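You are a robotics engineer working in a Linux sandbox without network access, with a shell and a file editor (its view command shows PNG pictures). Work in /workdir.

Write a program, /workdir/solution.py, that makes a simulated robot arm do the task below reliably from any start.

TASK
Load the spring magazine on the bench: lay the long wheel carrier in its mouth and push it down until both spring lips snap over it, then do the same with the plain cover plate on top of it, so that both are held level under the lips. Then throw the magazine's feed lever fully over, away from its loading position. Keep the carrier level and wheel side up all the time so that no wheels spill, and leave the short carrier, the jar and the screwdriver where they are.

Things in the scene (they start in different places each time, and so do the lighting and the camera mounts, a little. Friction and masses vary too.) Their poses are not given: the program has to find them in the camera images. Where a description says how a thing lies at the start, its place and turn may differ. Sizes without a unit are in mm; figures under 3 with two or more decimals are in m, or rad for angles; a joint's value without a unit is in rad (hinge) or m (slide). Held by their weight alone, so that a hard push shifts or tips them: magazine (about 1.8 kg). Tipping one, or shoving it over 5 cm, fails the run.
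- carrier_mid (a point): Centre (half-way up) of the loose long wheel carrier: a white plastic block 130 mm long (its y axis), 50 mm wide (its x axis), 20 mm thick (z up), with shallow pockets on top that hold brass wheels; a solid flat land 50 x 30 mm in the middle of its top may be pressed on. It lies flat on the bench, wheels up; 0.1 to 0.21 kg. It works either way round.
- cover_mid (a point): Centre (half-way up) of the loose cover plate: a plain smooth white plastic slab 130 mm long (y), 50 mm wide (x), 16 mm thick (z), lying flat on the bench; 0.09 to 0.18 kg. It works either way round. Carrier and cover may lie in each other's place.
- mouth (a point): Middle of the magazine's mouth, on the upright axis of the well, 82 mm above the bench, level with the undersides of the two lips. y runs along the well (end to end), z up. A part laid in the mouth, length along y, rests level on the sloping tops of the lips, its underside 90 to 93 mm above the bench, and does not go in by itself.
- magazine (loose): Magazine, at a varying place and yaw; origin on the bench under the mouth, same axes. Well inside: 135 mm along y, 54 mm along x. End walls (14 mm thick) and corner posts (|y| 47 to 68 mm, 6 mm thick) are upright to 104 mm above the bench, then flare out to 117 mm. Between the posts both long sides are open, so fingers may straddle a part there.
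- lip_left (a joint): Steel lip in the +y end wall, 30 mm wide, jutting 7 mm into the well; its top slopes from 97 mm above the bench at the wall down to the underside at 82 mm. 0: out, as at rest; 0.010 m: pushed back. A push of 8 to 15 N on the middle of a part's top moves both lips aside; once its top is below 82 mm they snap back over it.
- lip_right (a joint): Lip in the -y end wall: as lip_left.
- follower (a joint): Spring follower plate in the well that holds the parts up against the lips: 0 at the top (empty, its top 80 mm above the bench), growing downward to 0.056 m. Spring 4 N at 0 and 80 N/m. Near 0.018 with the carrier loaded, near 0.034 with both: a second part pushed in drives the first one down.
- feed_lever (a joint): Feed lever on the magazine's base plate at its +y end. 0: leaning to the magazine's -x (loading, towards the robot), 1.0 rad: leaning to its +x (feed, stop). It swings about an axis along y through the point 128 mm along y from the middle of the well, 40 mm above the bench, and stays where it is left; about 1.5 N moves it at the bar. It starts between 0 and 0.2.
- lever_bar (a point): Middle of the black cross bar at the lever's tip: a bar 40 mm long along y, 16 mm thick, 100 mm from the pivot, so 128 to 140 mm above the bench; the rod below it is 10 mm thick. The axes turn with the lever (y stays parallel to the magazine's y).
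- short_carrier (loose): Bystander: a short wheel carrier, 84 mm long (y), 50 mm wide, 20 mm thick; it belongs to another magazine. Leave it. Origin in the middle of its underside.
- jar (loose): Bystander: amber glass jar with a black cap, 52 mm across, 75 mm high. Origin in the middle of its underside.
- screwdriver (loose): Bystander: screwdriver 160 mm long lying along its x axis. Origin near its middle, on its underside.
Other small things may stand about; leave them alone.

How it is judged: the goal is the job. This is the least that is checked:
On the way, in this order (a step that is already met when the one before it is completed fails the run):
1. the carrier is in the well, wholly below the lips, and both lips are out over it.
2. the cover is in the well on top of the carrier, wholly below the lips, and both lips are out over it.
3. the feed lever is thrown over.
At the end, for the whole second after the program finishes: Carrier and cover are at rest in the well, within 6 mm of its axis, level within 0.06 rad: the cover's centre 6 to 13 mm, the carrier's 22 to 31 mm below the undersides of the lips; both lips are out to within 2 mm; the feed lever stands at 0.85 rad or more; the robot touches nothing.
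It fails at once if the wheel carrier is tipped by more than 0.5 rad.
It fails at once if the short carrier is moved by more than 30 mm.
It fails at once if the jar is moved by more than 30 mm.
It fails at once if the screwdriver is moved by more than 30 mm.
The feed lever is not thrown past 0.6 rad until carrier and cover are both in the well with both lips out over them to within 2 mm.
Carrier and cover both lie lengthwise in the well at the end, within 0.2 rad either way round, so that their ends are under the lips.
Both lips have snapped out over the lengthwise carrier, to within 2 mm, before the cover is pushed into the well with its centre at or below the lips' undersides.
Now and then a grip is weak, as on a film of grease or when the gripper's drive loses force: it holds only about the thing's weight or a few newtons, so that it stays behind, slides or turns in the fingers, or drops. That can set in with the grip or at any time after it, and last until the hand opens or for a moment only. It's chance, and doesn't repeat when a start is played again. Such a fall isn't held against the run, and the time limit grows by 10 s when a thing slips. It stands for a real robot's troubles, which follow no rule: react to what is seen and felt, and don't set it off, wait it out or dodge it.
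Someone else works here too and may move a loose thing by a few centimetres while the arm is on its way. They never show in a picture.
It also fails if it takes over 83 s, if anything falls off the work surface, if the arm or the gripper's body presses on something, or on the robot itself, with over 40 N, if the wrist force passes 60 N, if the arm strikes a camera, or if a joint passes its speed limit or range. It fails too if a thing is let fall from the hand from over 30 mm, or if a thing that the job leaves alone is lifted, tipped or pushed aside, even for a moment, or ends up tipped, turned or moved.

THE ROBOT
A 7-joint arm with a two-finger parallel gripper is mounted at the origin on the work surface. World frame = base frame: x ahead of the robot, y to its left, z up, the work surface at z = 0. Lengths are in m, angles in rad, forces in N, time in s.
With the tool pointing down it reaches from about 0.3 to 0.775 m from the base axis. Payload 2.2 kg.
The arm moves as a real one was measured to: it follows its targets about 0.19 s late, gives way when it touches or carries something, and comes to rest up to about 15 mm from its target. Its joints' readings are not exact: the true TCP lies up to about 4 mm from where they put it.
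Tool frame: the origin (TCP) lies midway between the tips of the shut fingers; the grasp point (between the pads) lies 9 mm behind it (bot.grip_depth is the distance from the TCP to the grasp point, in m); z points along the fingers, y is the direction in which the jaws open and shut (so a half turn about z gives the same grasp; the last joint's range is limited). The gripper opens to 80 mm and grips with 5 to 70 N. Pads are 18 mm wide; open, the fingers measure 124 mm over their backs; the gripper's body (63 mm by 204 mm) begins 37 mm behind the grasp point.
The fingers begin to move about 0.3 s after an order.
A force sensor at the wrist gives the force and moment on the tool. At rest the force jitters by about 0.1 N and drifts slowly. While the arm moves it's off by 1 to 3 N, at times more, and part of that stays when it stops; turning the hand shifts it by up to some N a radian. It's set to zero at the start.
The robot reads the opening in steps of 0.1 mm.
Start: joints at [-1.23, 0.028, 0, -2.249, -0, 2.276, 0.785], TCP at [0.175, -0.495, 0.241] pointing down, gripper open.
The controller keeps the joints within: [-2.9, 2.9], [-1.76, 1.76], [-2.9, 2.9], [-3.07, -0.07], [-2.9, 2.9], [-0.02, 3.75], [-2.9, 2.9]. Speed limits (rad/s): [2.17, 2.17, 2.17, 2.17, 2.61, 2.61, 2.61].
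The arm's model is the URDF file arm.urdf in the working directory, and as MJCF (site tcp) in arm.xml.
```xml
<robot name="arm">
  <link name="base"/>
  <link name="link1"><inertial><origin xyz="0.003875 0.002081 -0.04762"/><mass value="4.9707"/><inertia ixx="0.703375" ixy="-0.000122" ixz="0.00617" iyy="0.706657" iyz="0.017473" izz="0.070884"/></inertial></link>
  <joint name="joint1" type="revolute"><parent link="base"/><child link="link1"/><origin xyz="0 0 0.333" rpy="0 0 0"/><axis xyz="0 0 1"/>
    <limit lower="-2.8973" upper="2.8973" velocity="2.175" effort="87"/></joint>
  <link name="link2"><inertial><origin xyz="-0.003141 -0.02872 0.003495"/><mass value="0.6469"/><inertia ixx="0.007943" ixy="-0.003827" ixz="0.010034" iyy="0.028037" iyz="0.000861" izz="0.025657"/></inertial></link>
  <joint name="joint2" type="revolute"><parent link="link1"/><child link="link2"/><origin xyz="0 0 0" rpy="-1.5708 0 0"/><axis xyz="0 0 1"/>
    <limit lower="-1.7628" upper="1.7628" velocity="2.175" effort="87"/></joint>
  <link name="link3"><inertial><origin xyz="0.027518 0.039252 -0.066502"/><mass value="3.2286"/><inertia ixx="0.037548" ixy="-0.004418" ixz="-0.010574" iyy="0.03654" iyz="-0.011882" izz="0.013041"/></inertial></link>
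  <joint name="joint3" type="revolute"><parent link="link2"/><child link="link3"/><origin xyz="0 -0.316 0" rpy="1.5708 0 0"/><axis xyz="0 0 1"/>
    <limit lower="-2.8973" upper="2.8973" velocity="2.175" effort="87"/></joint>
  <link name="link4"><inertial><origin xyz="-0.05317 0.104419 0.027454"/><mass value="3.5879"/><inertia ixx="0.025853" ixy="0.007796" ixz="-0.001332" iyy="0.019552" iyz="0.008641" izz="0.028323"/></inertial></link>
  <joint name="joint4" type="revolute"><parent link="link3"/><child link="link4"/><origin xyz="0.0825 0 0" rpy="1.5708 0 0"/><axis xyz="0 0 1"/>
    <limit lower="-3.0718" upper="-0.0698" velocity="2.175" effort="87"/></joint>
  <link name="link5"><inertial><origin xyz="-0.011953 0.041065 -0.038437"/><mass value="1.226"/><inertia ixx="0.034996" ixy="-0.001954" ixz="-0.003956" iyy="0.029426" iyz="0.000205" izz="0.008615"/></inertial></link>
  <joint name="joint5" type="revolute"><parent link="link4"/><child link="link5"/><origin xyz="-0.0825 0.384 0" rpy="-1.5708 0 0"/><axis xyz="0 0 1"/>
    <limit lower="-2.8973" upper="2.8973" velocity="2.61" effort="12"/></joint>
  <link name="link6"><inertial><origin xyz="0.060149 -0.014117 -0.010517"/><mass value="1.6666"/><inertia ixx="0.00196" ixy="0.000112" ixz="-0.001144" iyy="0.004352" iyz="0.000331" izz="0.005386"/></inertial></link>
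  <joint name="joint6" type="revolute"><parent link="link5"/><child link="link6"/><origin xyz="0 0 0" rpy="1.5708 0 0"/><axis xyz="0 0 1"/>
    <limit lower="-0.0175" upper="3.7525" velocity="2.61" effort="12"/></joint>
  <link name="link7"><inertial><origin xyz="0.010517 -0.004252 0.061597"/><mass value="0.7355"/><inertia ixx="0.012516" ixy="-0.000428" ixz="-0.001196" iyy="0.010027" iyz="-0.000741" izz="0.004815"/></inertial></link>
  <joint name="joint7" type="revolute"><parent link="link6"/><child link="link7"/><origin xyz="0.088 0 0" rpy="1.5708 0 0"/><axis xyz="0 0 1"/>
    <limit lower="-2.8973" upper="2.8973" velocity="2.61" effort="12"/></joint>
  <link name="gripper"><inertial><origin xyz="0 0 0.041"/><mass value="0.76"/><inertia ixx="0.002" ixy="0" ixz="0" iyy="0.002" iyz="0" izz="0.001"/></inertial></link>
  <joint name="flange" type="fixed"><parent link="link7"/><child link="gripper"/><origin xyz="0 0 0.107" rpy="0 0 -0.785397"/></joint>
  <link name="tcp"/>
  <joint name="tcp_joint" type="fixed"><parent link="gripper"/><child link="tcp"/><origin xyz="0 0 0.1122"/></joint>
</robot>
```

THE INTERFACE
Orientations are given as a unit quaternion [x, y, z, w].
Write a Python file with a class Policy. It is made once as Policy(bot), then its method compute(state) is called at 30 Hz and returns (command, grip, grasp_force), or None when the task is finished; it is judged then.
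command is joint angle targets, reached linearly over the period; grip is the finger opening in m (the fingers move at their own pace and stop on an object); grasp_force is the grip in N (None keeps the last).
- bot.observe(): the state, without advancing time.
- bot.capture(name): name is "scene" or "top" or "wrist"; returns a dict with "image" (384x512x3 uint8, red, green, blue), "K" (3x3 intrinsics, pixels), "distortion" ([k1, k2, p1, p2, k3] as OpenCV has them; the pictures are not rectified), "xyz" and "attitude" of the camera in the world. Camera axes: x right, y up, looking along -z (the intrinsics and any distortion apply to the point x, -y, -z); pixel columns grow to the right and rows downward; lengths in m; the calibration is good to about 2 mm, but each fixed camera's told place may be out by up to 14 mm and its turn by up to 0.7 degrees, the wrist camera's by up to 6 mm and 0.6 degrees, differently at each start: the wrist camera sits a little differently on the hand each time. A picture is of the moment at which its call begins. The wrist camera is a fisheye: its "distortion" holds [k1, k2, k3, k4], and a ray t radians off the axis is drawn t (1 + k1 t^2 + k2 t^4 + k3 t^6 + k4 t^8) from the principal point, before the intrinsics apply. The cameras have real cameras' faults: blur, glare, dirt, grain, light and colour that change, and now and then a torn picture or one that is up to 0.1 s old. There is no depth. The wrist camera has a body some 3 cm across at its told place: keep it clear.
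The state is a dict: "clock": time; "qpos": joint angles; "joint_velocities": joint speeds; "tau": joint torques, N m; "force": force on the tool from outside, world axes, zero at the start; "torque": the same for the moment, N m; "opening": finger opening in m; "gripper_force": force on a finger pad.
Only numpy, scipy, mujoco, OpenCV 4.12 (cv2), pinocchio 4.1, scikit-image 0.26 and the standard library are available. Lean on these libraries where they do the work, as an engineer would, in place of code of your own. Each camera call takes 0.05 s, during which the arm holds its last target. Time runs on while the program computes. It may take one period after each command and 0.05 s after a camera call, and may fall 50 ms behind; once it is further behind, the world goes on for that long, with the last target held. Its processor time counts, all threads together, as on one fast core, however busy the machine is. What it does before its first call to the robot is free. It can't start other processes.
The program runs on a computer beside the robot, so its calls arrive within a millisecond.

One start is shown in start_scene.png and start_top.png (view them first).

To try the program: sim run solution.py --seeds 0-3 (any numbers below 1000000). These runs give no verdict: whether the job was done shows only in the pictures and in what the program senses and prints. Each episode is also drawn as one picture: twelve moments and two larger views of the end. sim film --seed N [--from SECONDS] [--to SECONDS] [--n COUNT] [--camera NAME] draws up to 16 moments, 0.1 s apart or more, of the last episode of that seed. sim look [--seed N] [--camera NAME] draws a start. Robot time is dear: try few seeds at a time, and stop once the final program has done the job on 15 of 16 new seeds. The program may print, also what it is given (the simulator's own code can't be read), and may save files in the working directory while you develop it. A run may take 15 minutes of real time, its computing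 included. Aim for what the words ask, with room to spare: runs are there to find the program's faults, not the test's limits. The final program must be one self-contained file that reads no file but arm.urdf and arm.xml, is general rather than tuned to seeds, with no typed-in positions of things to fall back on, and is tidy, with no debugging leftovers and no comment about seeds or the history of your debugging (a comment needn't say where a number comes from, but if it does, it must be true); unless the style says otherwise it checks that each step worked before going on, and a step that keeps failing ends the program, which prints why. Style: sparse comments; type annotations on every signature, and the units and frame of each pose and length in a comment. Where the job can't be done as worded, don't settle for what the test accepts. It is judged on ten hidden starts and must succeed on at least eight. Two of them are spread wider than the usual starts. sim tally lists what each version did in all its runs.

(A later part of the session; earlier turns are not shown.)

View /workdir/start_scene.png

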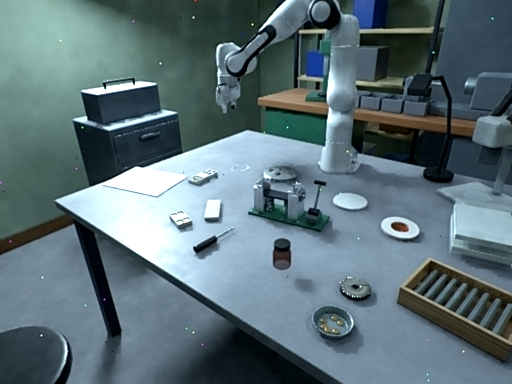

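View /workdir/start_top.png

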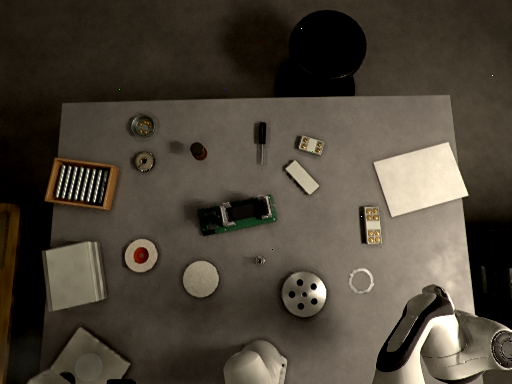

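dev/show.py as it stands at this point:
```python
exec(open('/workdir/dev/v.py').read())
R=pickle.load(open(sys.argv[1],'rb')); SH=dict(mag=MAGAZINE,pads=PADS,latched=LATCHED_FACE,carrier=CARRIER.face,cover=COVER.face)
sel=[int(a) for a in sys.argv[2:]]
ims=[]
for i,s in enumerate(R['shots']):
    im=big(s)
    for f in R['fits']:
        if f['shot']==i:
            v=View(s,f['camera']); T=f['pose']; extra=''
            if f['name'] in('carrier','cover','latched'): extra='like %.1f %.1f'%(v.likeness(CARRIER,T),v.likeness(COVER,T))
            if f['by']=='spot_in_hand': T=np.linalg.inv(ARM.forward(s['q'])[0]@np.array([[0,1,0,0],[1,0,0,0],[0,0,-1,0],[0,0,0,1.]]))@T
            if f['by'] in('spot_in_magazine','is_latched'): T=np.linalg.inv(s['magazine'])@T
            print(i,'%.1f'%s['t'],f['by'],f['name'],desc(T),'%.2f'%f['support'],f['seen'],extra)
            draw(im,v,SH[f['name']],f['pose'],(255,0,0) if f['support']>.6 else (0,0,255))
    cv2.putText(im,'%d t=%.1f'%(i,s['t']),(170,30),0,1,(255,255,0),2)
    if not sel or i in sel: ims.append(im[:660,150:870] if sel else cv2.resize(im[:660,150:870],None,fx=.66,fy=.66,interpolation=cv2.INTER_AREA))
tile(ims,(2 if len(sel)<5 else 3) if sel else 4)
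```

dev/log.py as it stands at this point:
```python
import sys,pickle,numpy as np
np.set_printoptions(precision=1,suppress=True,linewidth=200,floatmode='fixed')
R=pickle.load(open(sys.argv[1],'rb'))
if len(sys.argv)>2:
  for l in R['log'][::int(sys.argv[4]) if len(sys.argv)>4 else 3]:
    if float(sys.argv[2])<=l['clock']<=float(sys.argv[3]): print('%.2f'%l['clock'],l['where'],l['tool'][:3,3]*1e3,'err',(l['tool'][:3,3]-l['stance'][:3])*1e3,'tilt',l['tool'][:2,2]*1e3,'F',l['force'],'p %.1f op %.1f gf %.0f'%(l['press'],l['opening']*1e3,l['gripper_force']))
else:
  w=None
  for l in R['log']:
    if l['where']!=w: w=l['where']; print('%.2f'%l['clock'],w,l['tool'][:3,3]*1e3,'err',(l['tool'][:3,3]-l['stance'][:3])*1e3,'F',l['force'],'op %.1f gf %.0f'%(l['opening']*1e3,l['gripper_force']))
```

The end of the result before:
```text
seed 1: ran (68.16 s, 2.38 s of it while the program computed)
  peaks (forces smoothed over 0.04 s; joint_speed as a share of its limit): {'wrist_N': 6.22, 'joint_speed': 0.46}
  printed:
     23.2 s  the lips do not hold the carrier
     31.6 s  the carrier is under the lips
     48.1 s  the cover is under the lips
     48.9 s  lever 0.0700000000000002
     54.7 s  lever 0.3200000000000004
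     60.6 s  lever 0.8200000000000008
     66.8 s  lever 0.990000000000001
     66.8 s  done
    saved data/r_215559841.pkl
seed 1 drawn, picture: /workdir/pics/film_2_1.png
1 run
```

```bash
cd /workdir; f=data/r_215559841.pkl; python3 dev/show.py $f; python3 dev/log.py $f
```

View /workdir/dev/m.png

View /workdir/pics/film_2_1.png

```text
0 0.1 spot_magazine mag [581.37 235.05   0.  ] yaw 0.220 tilt 0.000 1.00 [88 53 31 31] 
2 2.6 calibrate pads [-1.67 -3.16 -3.75] yaw -0.002 tilt 0.000 0.92 [ 9  9  6 19  9  8  2 19] 
2 2.6 spot_part carrier [ 390.65 -284.09   24.91] yaw 1.717 tilt 0.000 1.00 [43 43 16 16 15 15 13 14 15 15 14 14] like 3.1 0.1
2 2.6 spot_part cover [544.6  -62.87  14.03] yaw 0.334 tilt 0.000 1.00 [64 64 24 24] like -0.1 4.1
3 5.7 track_magazine mag [581.37 235.05   0.  ] yaw 0.220 tilt 0.000 0.00 [0. 0. 0. 0.] 
3 5.7 track_magazine mag [598.05 216.56  -3.33] yaw 0.218 tilt 0.000 0.95 [61 25  0 31] 
4 8.2 pick carrier [ 390.55 -283.38   21.4 ] yaw 1.716 tilt 0.000 0.97 [43 43 16 16 15 13 10 14 15 15 14 14] like 4.9 0.1
5 9.5 pick carrier [ 391.12 -282.28   19.55] yaw 1.720 tilt 0.000 0.78 [43 43 16 13  4  0  9 14  6  4 14 14] like 5.0 0.1
5 9.5 spot_part carrier [ 391.11 -282.27   19.56] yaw 1.720 tilt 0.000 0.79 [43 43 16 12  4  2  9 14  6  4 14 14] like 5.0 0.1
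5 9.5 spot_part carrier [ 366.49 -285.94   19.46] yaw 1.720 tilt 0.000 0.60 [35 35 16  0  3  3  3  0  3  3  7  0] like -5.3 0.1
6 14.8 spot_in_hand carrier [-0.23  0.96 14.34] yaw 0.006 tilt 0.005 0.71 [10  7  0 13  0  0  0  2  6 11 12 10] like 1.0 0.1
6 14.8 spot_in_hand carrier [-0.25  0.97 14.36] yaw 0.005 tilt 0.006 0.74 [10 11  0 14  0  0  0  2  6  7 12 12] like 1.0 0.1
6 14.8 spot_in_hand carrier [ 0.84  3.33 14.02] yaw -0.000 tilt 0.201 0.36 [ 3  2  0 13  0  0  0  0  1  1 11 10] like 0.9 0.1
6 14.8 track_magazine mag [598.67 215.98  -2.41] yaw 0.224 tilt 0.000 0.90 [21 24  0 26] 
7 18.8 track_magazine mag [597.85 216.38  -3.25] yaw 0.220 tilt 0.000 0.75 [60 24  0 26] 
7 18.8 track_magazine mag [597.85 216.38  -3.25] yaw 0.220 tilt 0.000 0.75 [60 24  0 26] 
7 18.8 spot_in_magazine carrier [ -0.06  -0.04 113.81] yaw -0.005 tilt 0.088 0.95 [43 41  0 16 14 11  3 14 14 13 14 13] like 4.9 0.1
8 23.2 track_magazine mag [598.29 215.7   -2.17] yaw 0.221 tilt 0.000 0.96 [61 56  0 27] 
8 23.2 is_latched latched [ 1.69 -2.25 85.45] yaw 0.001 tilt 0.068 0.80 [59 55  3  8] like 3.5 0.1
9 24.7 spot_part carrier [618.07 185.58  10.4 ] yaw 0.215 tilt 0.000 0.54 [ 9 42 14 13  5 15  8  1  1  6  0 13] like 0.2 0.1
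9 24.7 spot_part carrier [610.71 212.08  18.52] yaw 0.227 tilt 0.000 0.54 [15 39 15  5  1 10 13  0  1 15  5  8] like -0.0 0.1
9 24.7 spot_part carrier [635.72 535.62   1.06] yaw 1.429 tilt 0.000 0.52 [40 39  4  1 13  0  6  0 15  0  0  2] like -0.2 0.4
9 24.7 spot_part carrier [595.76 535.43   8.98] yaw 1.424 tilt 0.000 0.47 [42 27  0  4  9  0  0  0  5  0  0  3] like -0.1 0.2
9 24.7 spot_part carrier [676.24 556.37  21.92] yaw 2.971 tilt 0.000 0.44 [33  6  0 10  0  3  1  8  4  1 10 12] like -1.8 0.1
9 24.7 spot_part carrier [557.15 266.2   19.68] yaw 1.677 tilt 0.000 0.28 [12 17  4  0 12  4 10  2  0  0  4  0] like -0.1 0.1
9 24.7 spot_part carrier [602.6  270.49  19.58] yaw 1.784 tilt 0.000 0.42 [18 28  0 12  5  3  0  0  8  6  5 14] like -2.1 0.1
9 24.7 spot_part carrier [601.6  246.32  24.99] yaw 0.254 tilt 0.000 0.35 [10 31 10 12  1  5  0  3  1  6  2  0] like -0.7 0.1
10 26.2 track_magazine mag [598.18 215.85  -2.51] yaw 0.221 tilt 0.000 0.97 [59 55  0 28] 
10 26.2 spot_in_magazine carrier [  2.97  11.61 112.81] yaw 0.009 tilt 0.049 0.36 [27  2  0 16  5  3  5  2 12  9  1  2] like 1.4 0.1
10 26.2 spot_in_magazine carrier [ 1.12  1.98 85.29] yaw 0.010 tilt 0.110 0.71 [36 36 15 11  3 12 10  0 14 14 14  0] like 4.7 0.1
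10 26.2 spot_in_magazine carrier [  4.14  21.97 127.23] yaw 0.016 tilt 0.066 0.39 [29  2  9  8  3  6 10 11  7  4  3  0] like 0.1 0.1
10 26.2 spot_in_magazine carrier [ 1.54 12.93 91.86] yaw 0.000 tilt 0.219 0.59 [34 33  4 16 11  9  7  0 10 11  3  0] like 2.5 0.1
10 26.2 spot_in_magazine carrier [ 1.87  6.41 97.63] yaw -0.020 tilt 0.200 0.56 [33 16 15  0 15 11 10  6 10  1 14  1] like 3.7 0.1
10 26.2 spot_in_magazine carrier [  3.66  12.34 120.56] yaw 0.019 tilt 0.144 0.45 [31  2 12 14  2  3  8  3  7 10 11  2] like -0.0 0.1
10 26.2 spot_in_magazine carrier [  4.   20.9 129.2] yaw -0.004 tilt 0.257 0.35 [26  2  6  1  3  4  8  8  9  2  4  9] like 0.5 0.1
11 31.6 track_magazine mag [598.19 215.79  -2.01] yaw 0.221 tilt 0.000 0.95 [59 55  0 27] 
11 31.6 is_latched latched [ 1.46  1.29 85.23] yaw -0.001 tilt 0.029 0.80 [57 52 12  4] like 4.7 0.1
12 33.5 pick cover [547.71 -61.38  13.31] yaw 0.334 tilt 0.000 1.00 [64 64 24 24] like -0.2 5.4
13 34.8 pick cover [547.65 -59.69  13.17] yaw 0.338 tilt 0.000 1.00 [64 64 24 24] like -0.1 1.6
14 39.6 spot_in_hand cover [-0.62  0.89 10.22] yaw 0.000 tilt 0.007 0.75 [14 20  0 19] like 0.0 0.6
14 39.6 spot_in_hand cover [-0.62  0.9  10.21] yaw 0.000 tilt 0.006 0.73 [14 19  0 19] like 0.0 0.6
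14 39.6 spot_in_hand cover [-2.7   1.15 14.68] yaw -0.003 tilt 0.011 0.50 [ 0 19  0 16] like 0.0 0.6
14 39.6 track_magazine mag [598.64 216.09  -2.95] yaw 0.223 tilt 0.000 0.92 [22 24  0 27] 
15 43.4 track_magazine mag [599.72 214.09   2.62] yaw 0.229 tilt 0.000 0.73 [54 27  0 26] 
15 43.4 track_magazine mag [599.72 214.09   2.62] yaw 0.229 tilt 0.000 0.73 [54 27  0 26] 
15 43.4 spot_in_magazine cover [ -0.33   0.03 106.88] yaw -0.005 tilt 0.063 0.91 [51 61 24 24] like 0.0 1.8
16 48.1 track_magazine mag [598.27 215.68  -2.46] yaw 0.220 tilt 0.000 0.96 [60 56  0 27] 
16 48.1 is_latched latched [ 0.3  -0.98 75.22] yaw -0.011 tilt 0.010 0.89 [59 55 14 11] like -0.0 1.0
17 48.9 track_magazine mag [598.37 215.84  -1.95] yaw 0.221 tilt 0.000 0.97 [59 57  0 31] 
18 54.7 track_magazine mag [598.36 216.02  -2.73] yaw 0.221 tilt 0.000 0.95 [61 56  0 24] 
19 60.6 track_magazine mag [598.42 215.97  -2.52] yaw 0.221 tilt 0.000 0.97 [61 51  0 31] 
20 66.8 track_magazine mag [599.98 216.19  -1.86] yaw 0.183 tilt 0.000 0.97 [62 52  0 31] 
20 66.8 is_latched latched [ 2.85 -4.12 80.47] yaw -0.039 tilt 0.013 0.95 [55 58 14 13] like -0.0 1.1
0.00 survey_bench/move [ 175.2 -493.9  240.2] err [-0.0 -0.0 -0.0] F [0.0 0.0 0.0] op 80.5 gf 0
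2.39 survey_bench/settle/wait [ 449.0 -152.2  358.7] err [-1.0 -2.2 -1.3] F [0.6 1.3 0.6] op 80.0 gf 0
2.59 survey_bench/inspect_magazine/look_from/move [ 449.3 -151.8  358.9] err [-0.7 -1.8 -1.1] F [ 0.2  1.1 -0.1] op 80.0 gf 0
5.48 survey_bench/inspect_magazine/look_from/settle/wait [581.4 233.0 167.0] err [ 0.1 -2.1  2.0] F [-0.5  1.6 -0.0] op 80.0 gf 0
5.68 load/pick/look_from/move [581.4 233.2 166.9] err [ 0.1 -1.8  1.9] F [-0.8  1.1 -0.1] op 80.0 gf 0
7.93 load/pick/look_from/settle/wait [ 392.2 -282.0  164.7] err [ 1.6  2.1 -0.3] F [-0.1  0.5  0.2] op 68.0 gf 0
8.13 load/pick/look_from/move [ 391.9 -282.4  164.7] err [ 1.3  1.7 -0.2] F [0.4 1.0 0.1] op 68.0 gf 0
9.25 load/pick/look_from/settle/wait [ 390.9 -283.3   52.5] err [0.3 0.1 2.5] F [ 0.7  1.1 -0.3] op 68.0 gf 0
9.45 load/pick/descend [ 390.8 -283.8   52.4] err [ 0.2 -0.4  2.4] F [0.1 1.2 0.1] op 68.0 gf 0
10.77 load/pick/wait [ 391.5 -283.0    5.2] err [ 0.4 -0.7  1.7] F [0.4 0.9 0.2] op 68.0 gf 0
11.27 load/pick [ 391.5 -282.8    5.0] err [ 0.3 -0.5  1.4] F [0.5 0.9 0.1] op 52.3 gf 0
11.30 load/pick/carry [ 391.4 -282.7    4.8] err [ 0.3 -0.4  1.2] F [-0.1  1.2  4.7] op 49.7 gf 40
12.43 load/lay/carry [ 390.1 -281.5  159.0] err [-1.0  0.8 -6.0] F [ 0.3  0.5 -0.9] op 49.8 gf 31
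17.27 load/lay/wait [599.5 215.5  97.7] err [0.4 0.3 3.0] F [-0.4  0.9  2.1] op 49.8 gf 31
17.87 load/lay/look_from/move [597.0 214.6  90.4] err [-2.1 -0.6 -4.4] F [-0.2  1.4 -0.0] op 67.7 gf 0
18.53 load/lay/look_from/settle/wait [598.1 217.1 145.4] err [-0.6  1.1 -2.2] F [-1.1  1.2  1.7] op 68.0 gf 0
18.73 load/push/move [598.3 216.0 145.2] err [-0.3 -0.0 -2.3] F [-0.5  0.8 -0.3] op 68.0 gf 0
19.39 load/push/settle/wait [598.4 215.8 126.2] err [-0.3 -0.1  1.2] F [-0.1  0.2 -1.2] op 58.8 gf 0
19.59 load/push [598.9 215.7 125.1] err [ 0.2 -0.2  0.1] F [-0.6  0.9  0.2] op 39.1 gf 0
21.59 load/push/wait [597.5 215.6  70.5] err [-1.1 -0.3  0.7] F [-0.4  1.1  4.3] op 0.5 gf 2
21.79 load/push [597.5 215.6  68.9] err [-1.1 -0.3 -0.9] F [-0.6  1.3  4.3] op 0.5 gf 2
22.29 load/push/inspect_magazine/look_from/move [600.1 216.9 101.2] err [1.5 1.0 1.2] F [-0.3  1.2  1.6] op 0.5 gf 0
22.99 load/push/inspect_magazine/look_from/settle/wait [597.5 216.5 160.7] err [-0.4  0.1 -1.1] F [-0.3  1.3  1.4] op 36.1 gf 0
23.19 load/withdraw/move [597.0 216.4 159.5] err [-0.8 -0.0 -2.3] F [-0.4  1.3  0.4] op 56.0 gf 0
23.68 load/find/look_from/move [598.2 216.8 163.2] err [ 0.4  0.4 -1.9] F [-0.7  1.0  0.5] op 68.0 gf 0
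24.48 load/find/look_from/settle/wait [597.3 216.4 237.1] err [-0.6  0.1 -2.9] F [-0.2  1.2  0.3] op 68.0 gf 0
24.68 load/find/inspect_magazine/look_from/move [597.3 216.4 237.3] err [-0.5  0.1 -2.7] F [-0.5  1.3 -0.2] op 68.0 gf 0
25.98 load/find/inspect_magazine/look_from/settle/wait [598.7 215.6 164.9] err [ 0.4 -0.1  2.1] F [-0.4  1.4 -0.9] op 68.0 gf 0
26.18 load/push/move [598.9 215.8 165.2] err [0.6 0.1 2.5] F [-0.4  1.0 -0.0] op 68.0 gf 0
27.43 load/push/settle/wait [598.2 216.9 124.4] err [-0.8 -1.0 -0.6] F [-0.5  1.2 -1.1] op 45.6 gf 0
27.62 load/push/settle [600.1 217.6 126.6] err [ 1.2 -0.3  1.6] F [-0.4  1.2  0.5] op 25.7 gf 0
28.36 load/push [599.3 218.1 126.1] err [0.4 0.2 2.2] F [-0.2  1.0  0.0] op 0.5 gf 0
29.93 load/push/wait [597.5 217.8  70.5] err [-1.4 -0.1  0.0] F [-3.1  0.0  5.2] op 0.5 gf 2
30.12 load/push [597.6 217.8  67.1] err [-1.3 -0.1 -3.4] F [-3.6  0.4  4.1] op 0.5 gf 2
30.62 load/push/inspect_magazine/look_from/move [602.6 218.7 102.0] err [3.7 0.8 1.9] F [-0.2  0.9  2.0] op 0.5 gf 0
31.36 load/push/inspect_magazine/look_from/settle/wait [598.7 216.2 161.2] err [ 0.5  0.4 -1.3] F [-0.8  1.0  1.5] op 39.4 gf 0
31.56 load/pick/look_from/move [598.1 216.0 160.3] err [-0.1  0.2 -2.2] F [-0.3  1.1  0.4] op 59.4 gf 0
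33.21 load/pick/look_from/settle/wait [545.0 -60.9 164.7] err [ 0.4  2.0 -0.3] F [-0.9  0.5  0.2] op 68.0 gf 0
33.41 load/pick/look_from/move [544.9 -61.4 164.7] err [ 0.3  1.5 -0.2] F [-0.8  1.2  0.3] op 68.0 gf 0
34.52 load/pick/look_from/settle/wait [547.8 -61.3  52.9] err [0.1 0.1 2.9] F [-0.3  1.3 -0.4] op 68.0 gf 0
34.73 load/pick/descend [547.9 -61.8  52.7] err [ 0.2 -0.4  2.8] F [-0.9  0.9  0.2] op 68.0 gf 0
36.17 load/pick/wait [548.0 -60.2   3.0] err [ 0.4 -0.5  1.8] F [-0.9  1.0  0.3] op 68.0 gf 0
36.67 load/pick [547.3 -59.1   1.6] err [-0.3  0.6  0.4] F [-0.5  0.9  0.8] op 52.3 gf 0
36.71 load/pick/carry [547.3 -59.0   1.6] err [-0.3  0.7  0.4] F [-1.1  0.7  1.0] op 49.7 gf 40
37.88 load/lay/carry [547.5 -59.2 158.8] err [-0.1  0.5 -6.2] F [-0.6  0.8 -0.4] op 49.7 gf 40
41.89 load/lay/wait [599.2 216.3  96.1] err [-0.3  0.9  1.7] F [-0.9  0.9 -0.5] op 49.7 gf 40
42.49 load/lay/look_from/move [599.0 215.6  95.5] err [-0.4  0.2  1.2] F [-0.6  1.0  0.4] op 67.6 gf 0
43.16 load/lay/look_from/settle/wait [599.0 215.6 145.7] err [ 0.4 -0.5 -1.4] F [-1.1  0.9  1.7] op 68.0 gf 0
43.36 load/push/move [598.9 215.5 146.2] err [ 0.2 -0.5 -0.7] F [-0.6  1.3  0.2] op 68.0 gf 0
44.01 load/push/settle/wait [597.6 215.2 124.2] err [-0.7 -0.9 -0.8] F [-0.9  1.1 -0.5] op 58.8 gf 0
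44.21 load/push [598.4 216.2 124.3] err [ 0.1  0.1 -0.7] F [-0.7  1.2  0.4] op 39.1 gf 0
46.41 load/push/wait [597.2 215.9  76.3] err [-1.1 -0.1  0.7] F [-0.0  2.2  3.7] op 0.5 gf 2
46.61 load/push [596.1 215.5  73.3] err [-2.2 -0.5 -2.4] F [0.1 1.5 4.4] op 0.5 gf 2
47.08 load/push/inspect_magazine/look_from/move [601.2 217.4 104.6] err [2.9 1.3 4.5] F [-0.4  1.9  1.8] op 0.5 gf 0
47.81 load/push/inspect_magazine/look_from/settle/wait [599.9 214.6 167.2] err [ 0.1  0.5 -0.5] F [-0.8  1.1  1.7] op 39.4 gf 0
48.01 throw_lever/look_from/move [598.9 214.2 165.7] err [-0.8  0.1 -1.9] F [-0.1  1.2  0.5] op 59.4 gf 0
48.66 throw_lever/look_from/settle/wait [594.2 235.2 186.8] err [ 0.3 -0.0 -0.7] F [-1.2  2.0  0.7] op 52.3 gf 0
48.86 throw_lever/move [594.1 234.4 187.3] err [ 0.2 -0.8 -0.2] F [-0.5  0.9  0.3] op 40.3 gf 0
49.98 throw_lever/settle/wait [531.4 327.2 166.5] err [ 1.8 -4.4  1.5] F [-1.4  1.6  0.4] op 40.1 gf 0
50.17 throw_lever/settle [530.9 328.0 166.5] err [ 1.3 -3.6  1.5] F [-0.5  0.9  0.4] op 40.1 gf 0
50.38 throw_lever/descend [529.6 330.0 166.5] err [-0.0 -1.6  1.6] F [-0.9  0.9  0.7] op 40.1 gf 0
51.44 throw_lever/move [531.0 332.3 121.4] err [1.3 0.7 1.2] F [-0.8  1.1  0.5] op 40.1 gf 0
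51.77 throw_lever [535.1 332.8 120.2] err [-3.3 -0.8  0.0] F [0.0 2.2 0.0] op 40.1 gf 0
52.51 throw_lever/move [558.1 338.4 129.5] err [0.1 0.0 0.0] F [-4.1  1.4  2.8] op 40.1 gf 1
53.44 throw_lever/look_from/move [546.2 335.5 173.9] err [-0.2 -0.2 -1.1] F [-1.0  0.9  1.4] op 40.1 gf 0
54.41 throw_lever/look_from/settle/wait [592.3 238.4 186.4] err [-1.7  3.0 -1.7] F [ 0.1 -0.1  0.7] op 40.1 gf 0
54.61 throw_lever/move [592.8 237.4 186.5] err [-1.2  2.0 -1.6] F [-1.0  1.0  0.2] op 40.1 gf 0
55.73 throw_lever/settle/wait [554.7 333.0 166.1] err [ 1.8 -4.0  1.1] F [-1.2  1.2 -0.1] op 40.1 gf 0
55.92 throw_lever/settle [554.7 334.0 166.6] err [ 1.9 -3.0  1.6] F [-0.5  1.1 -0.1] op 40.1 gf 0
56.12 throw_lever/descend [553.1 336.6 166.6] err [ 0.3 -0.4  1.6] F [-0.4  1.1  0.3] op 40.1 gf 0
56.89 throw_lever/move [553.9 338.0 128.1] err [1.0 1.0 1.2] F [-0.7  1.1  1.0] op 40.1 gf 0
57.23 throw_lever [559.8 338.5 128.4] err [-1.8 -0.5  1.5] F [-0.4  2.2 -0.9] op 40.1 gf 0
58.46 throw_lever/move [606.1 348.4 124.5] err [0.1 0.0 0.0] F [-2.9 -0.4  2.7] op 40.1 gf 1
59.42 throw_lever/look_from/move [594.1 345.8 173.2] err [-0.3  0.1 -1.8] F [-0.5  1.0  1.1] op 40.1 gf 0
60.36 throw_lever/look_from/settle/wait [592.9 238.2 186.4] err [-1.1  2.7 -0.9] F [-0.1  0.6  0.2] op 40.1 gf 0
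60.56 throw_lever/move [593.1 237.5 186.4] err [-0.8  1.9 -0.9] F [-0.7  1.0  0.3] op 40.1 gf 0
61.67 throw_lever/settle/wait [602.6 344.5 166.0] err [ 1.5 -3.2  1.0] F [-0.4  1.1  0.4] op 40.1 gf 0
61.88 throw_lever/settle [602.6 345.2 166.2] err [ 1.5 -2.5  1.2] F [-0.6  1.0  0.3] op 40.1 gf 0
61.91 throw_lever/descend [602.4 345.5 166.2] err [ 1.3 -2.3  1.3] F [-0.8  1.4  0.8] op 40.1 gf 0
62.71 throw_lever/move [601.7 348.1 124.9] err [0.6 0.3 1.3] F [-0.4  0.9 -0.1] op 40.1 gf 0
63.04 throw_lever [607.8 349.6 125.0] err [-2.0 -0.2  1.4] F [-0.5  1.1  0.0] op 40.1 gf 0
64.51 throw_lever/move [629.6 353.9 117.5] err [0.1 0.0 0.0] F [-3.4  0.3  4.3] op 40.1 gf 2
65.54 throw_lever/look_from/move [617.8 350.3 172.6] err [-0.1 -0.9 -2.4] F [-0.5  1.7  0.5] op 40.1 gf 0
66.51 throw_lever/look_from/settle/wait [593.3 238.0 186.6] err [-0.7  2.5 -0.9] F [-0.6  0.2  0.8] op 40.1 gf 0
66.71  [593.2 237.6 186.6] err [-0.8  2.1 -0.9] F [-0.7  1.3  0.5] op 40.1 gf 0
```

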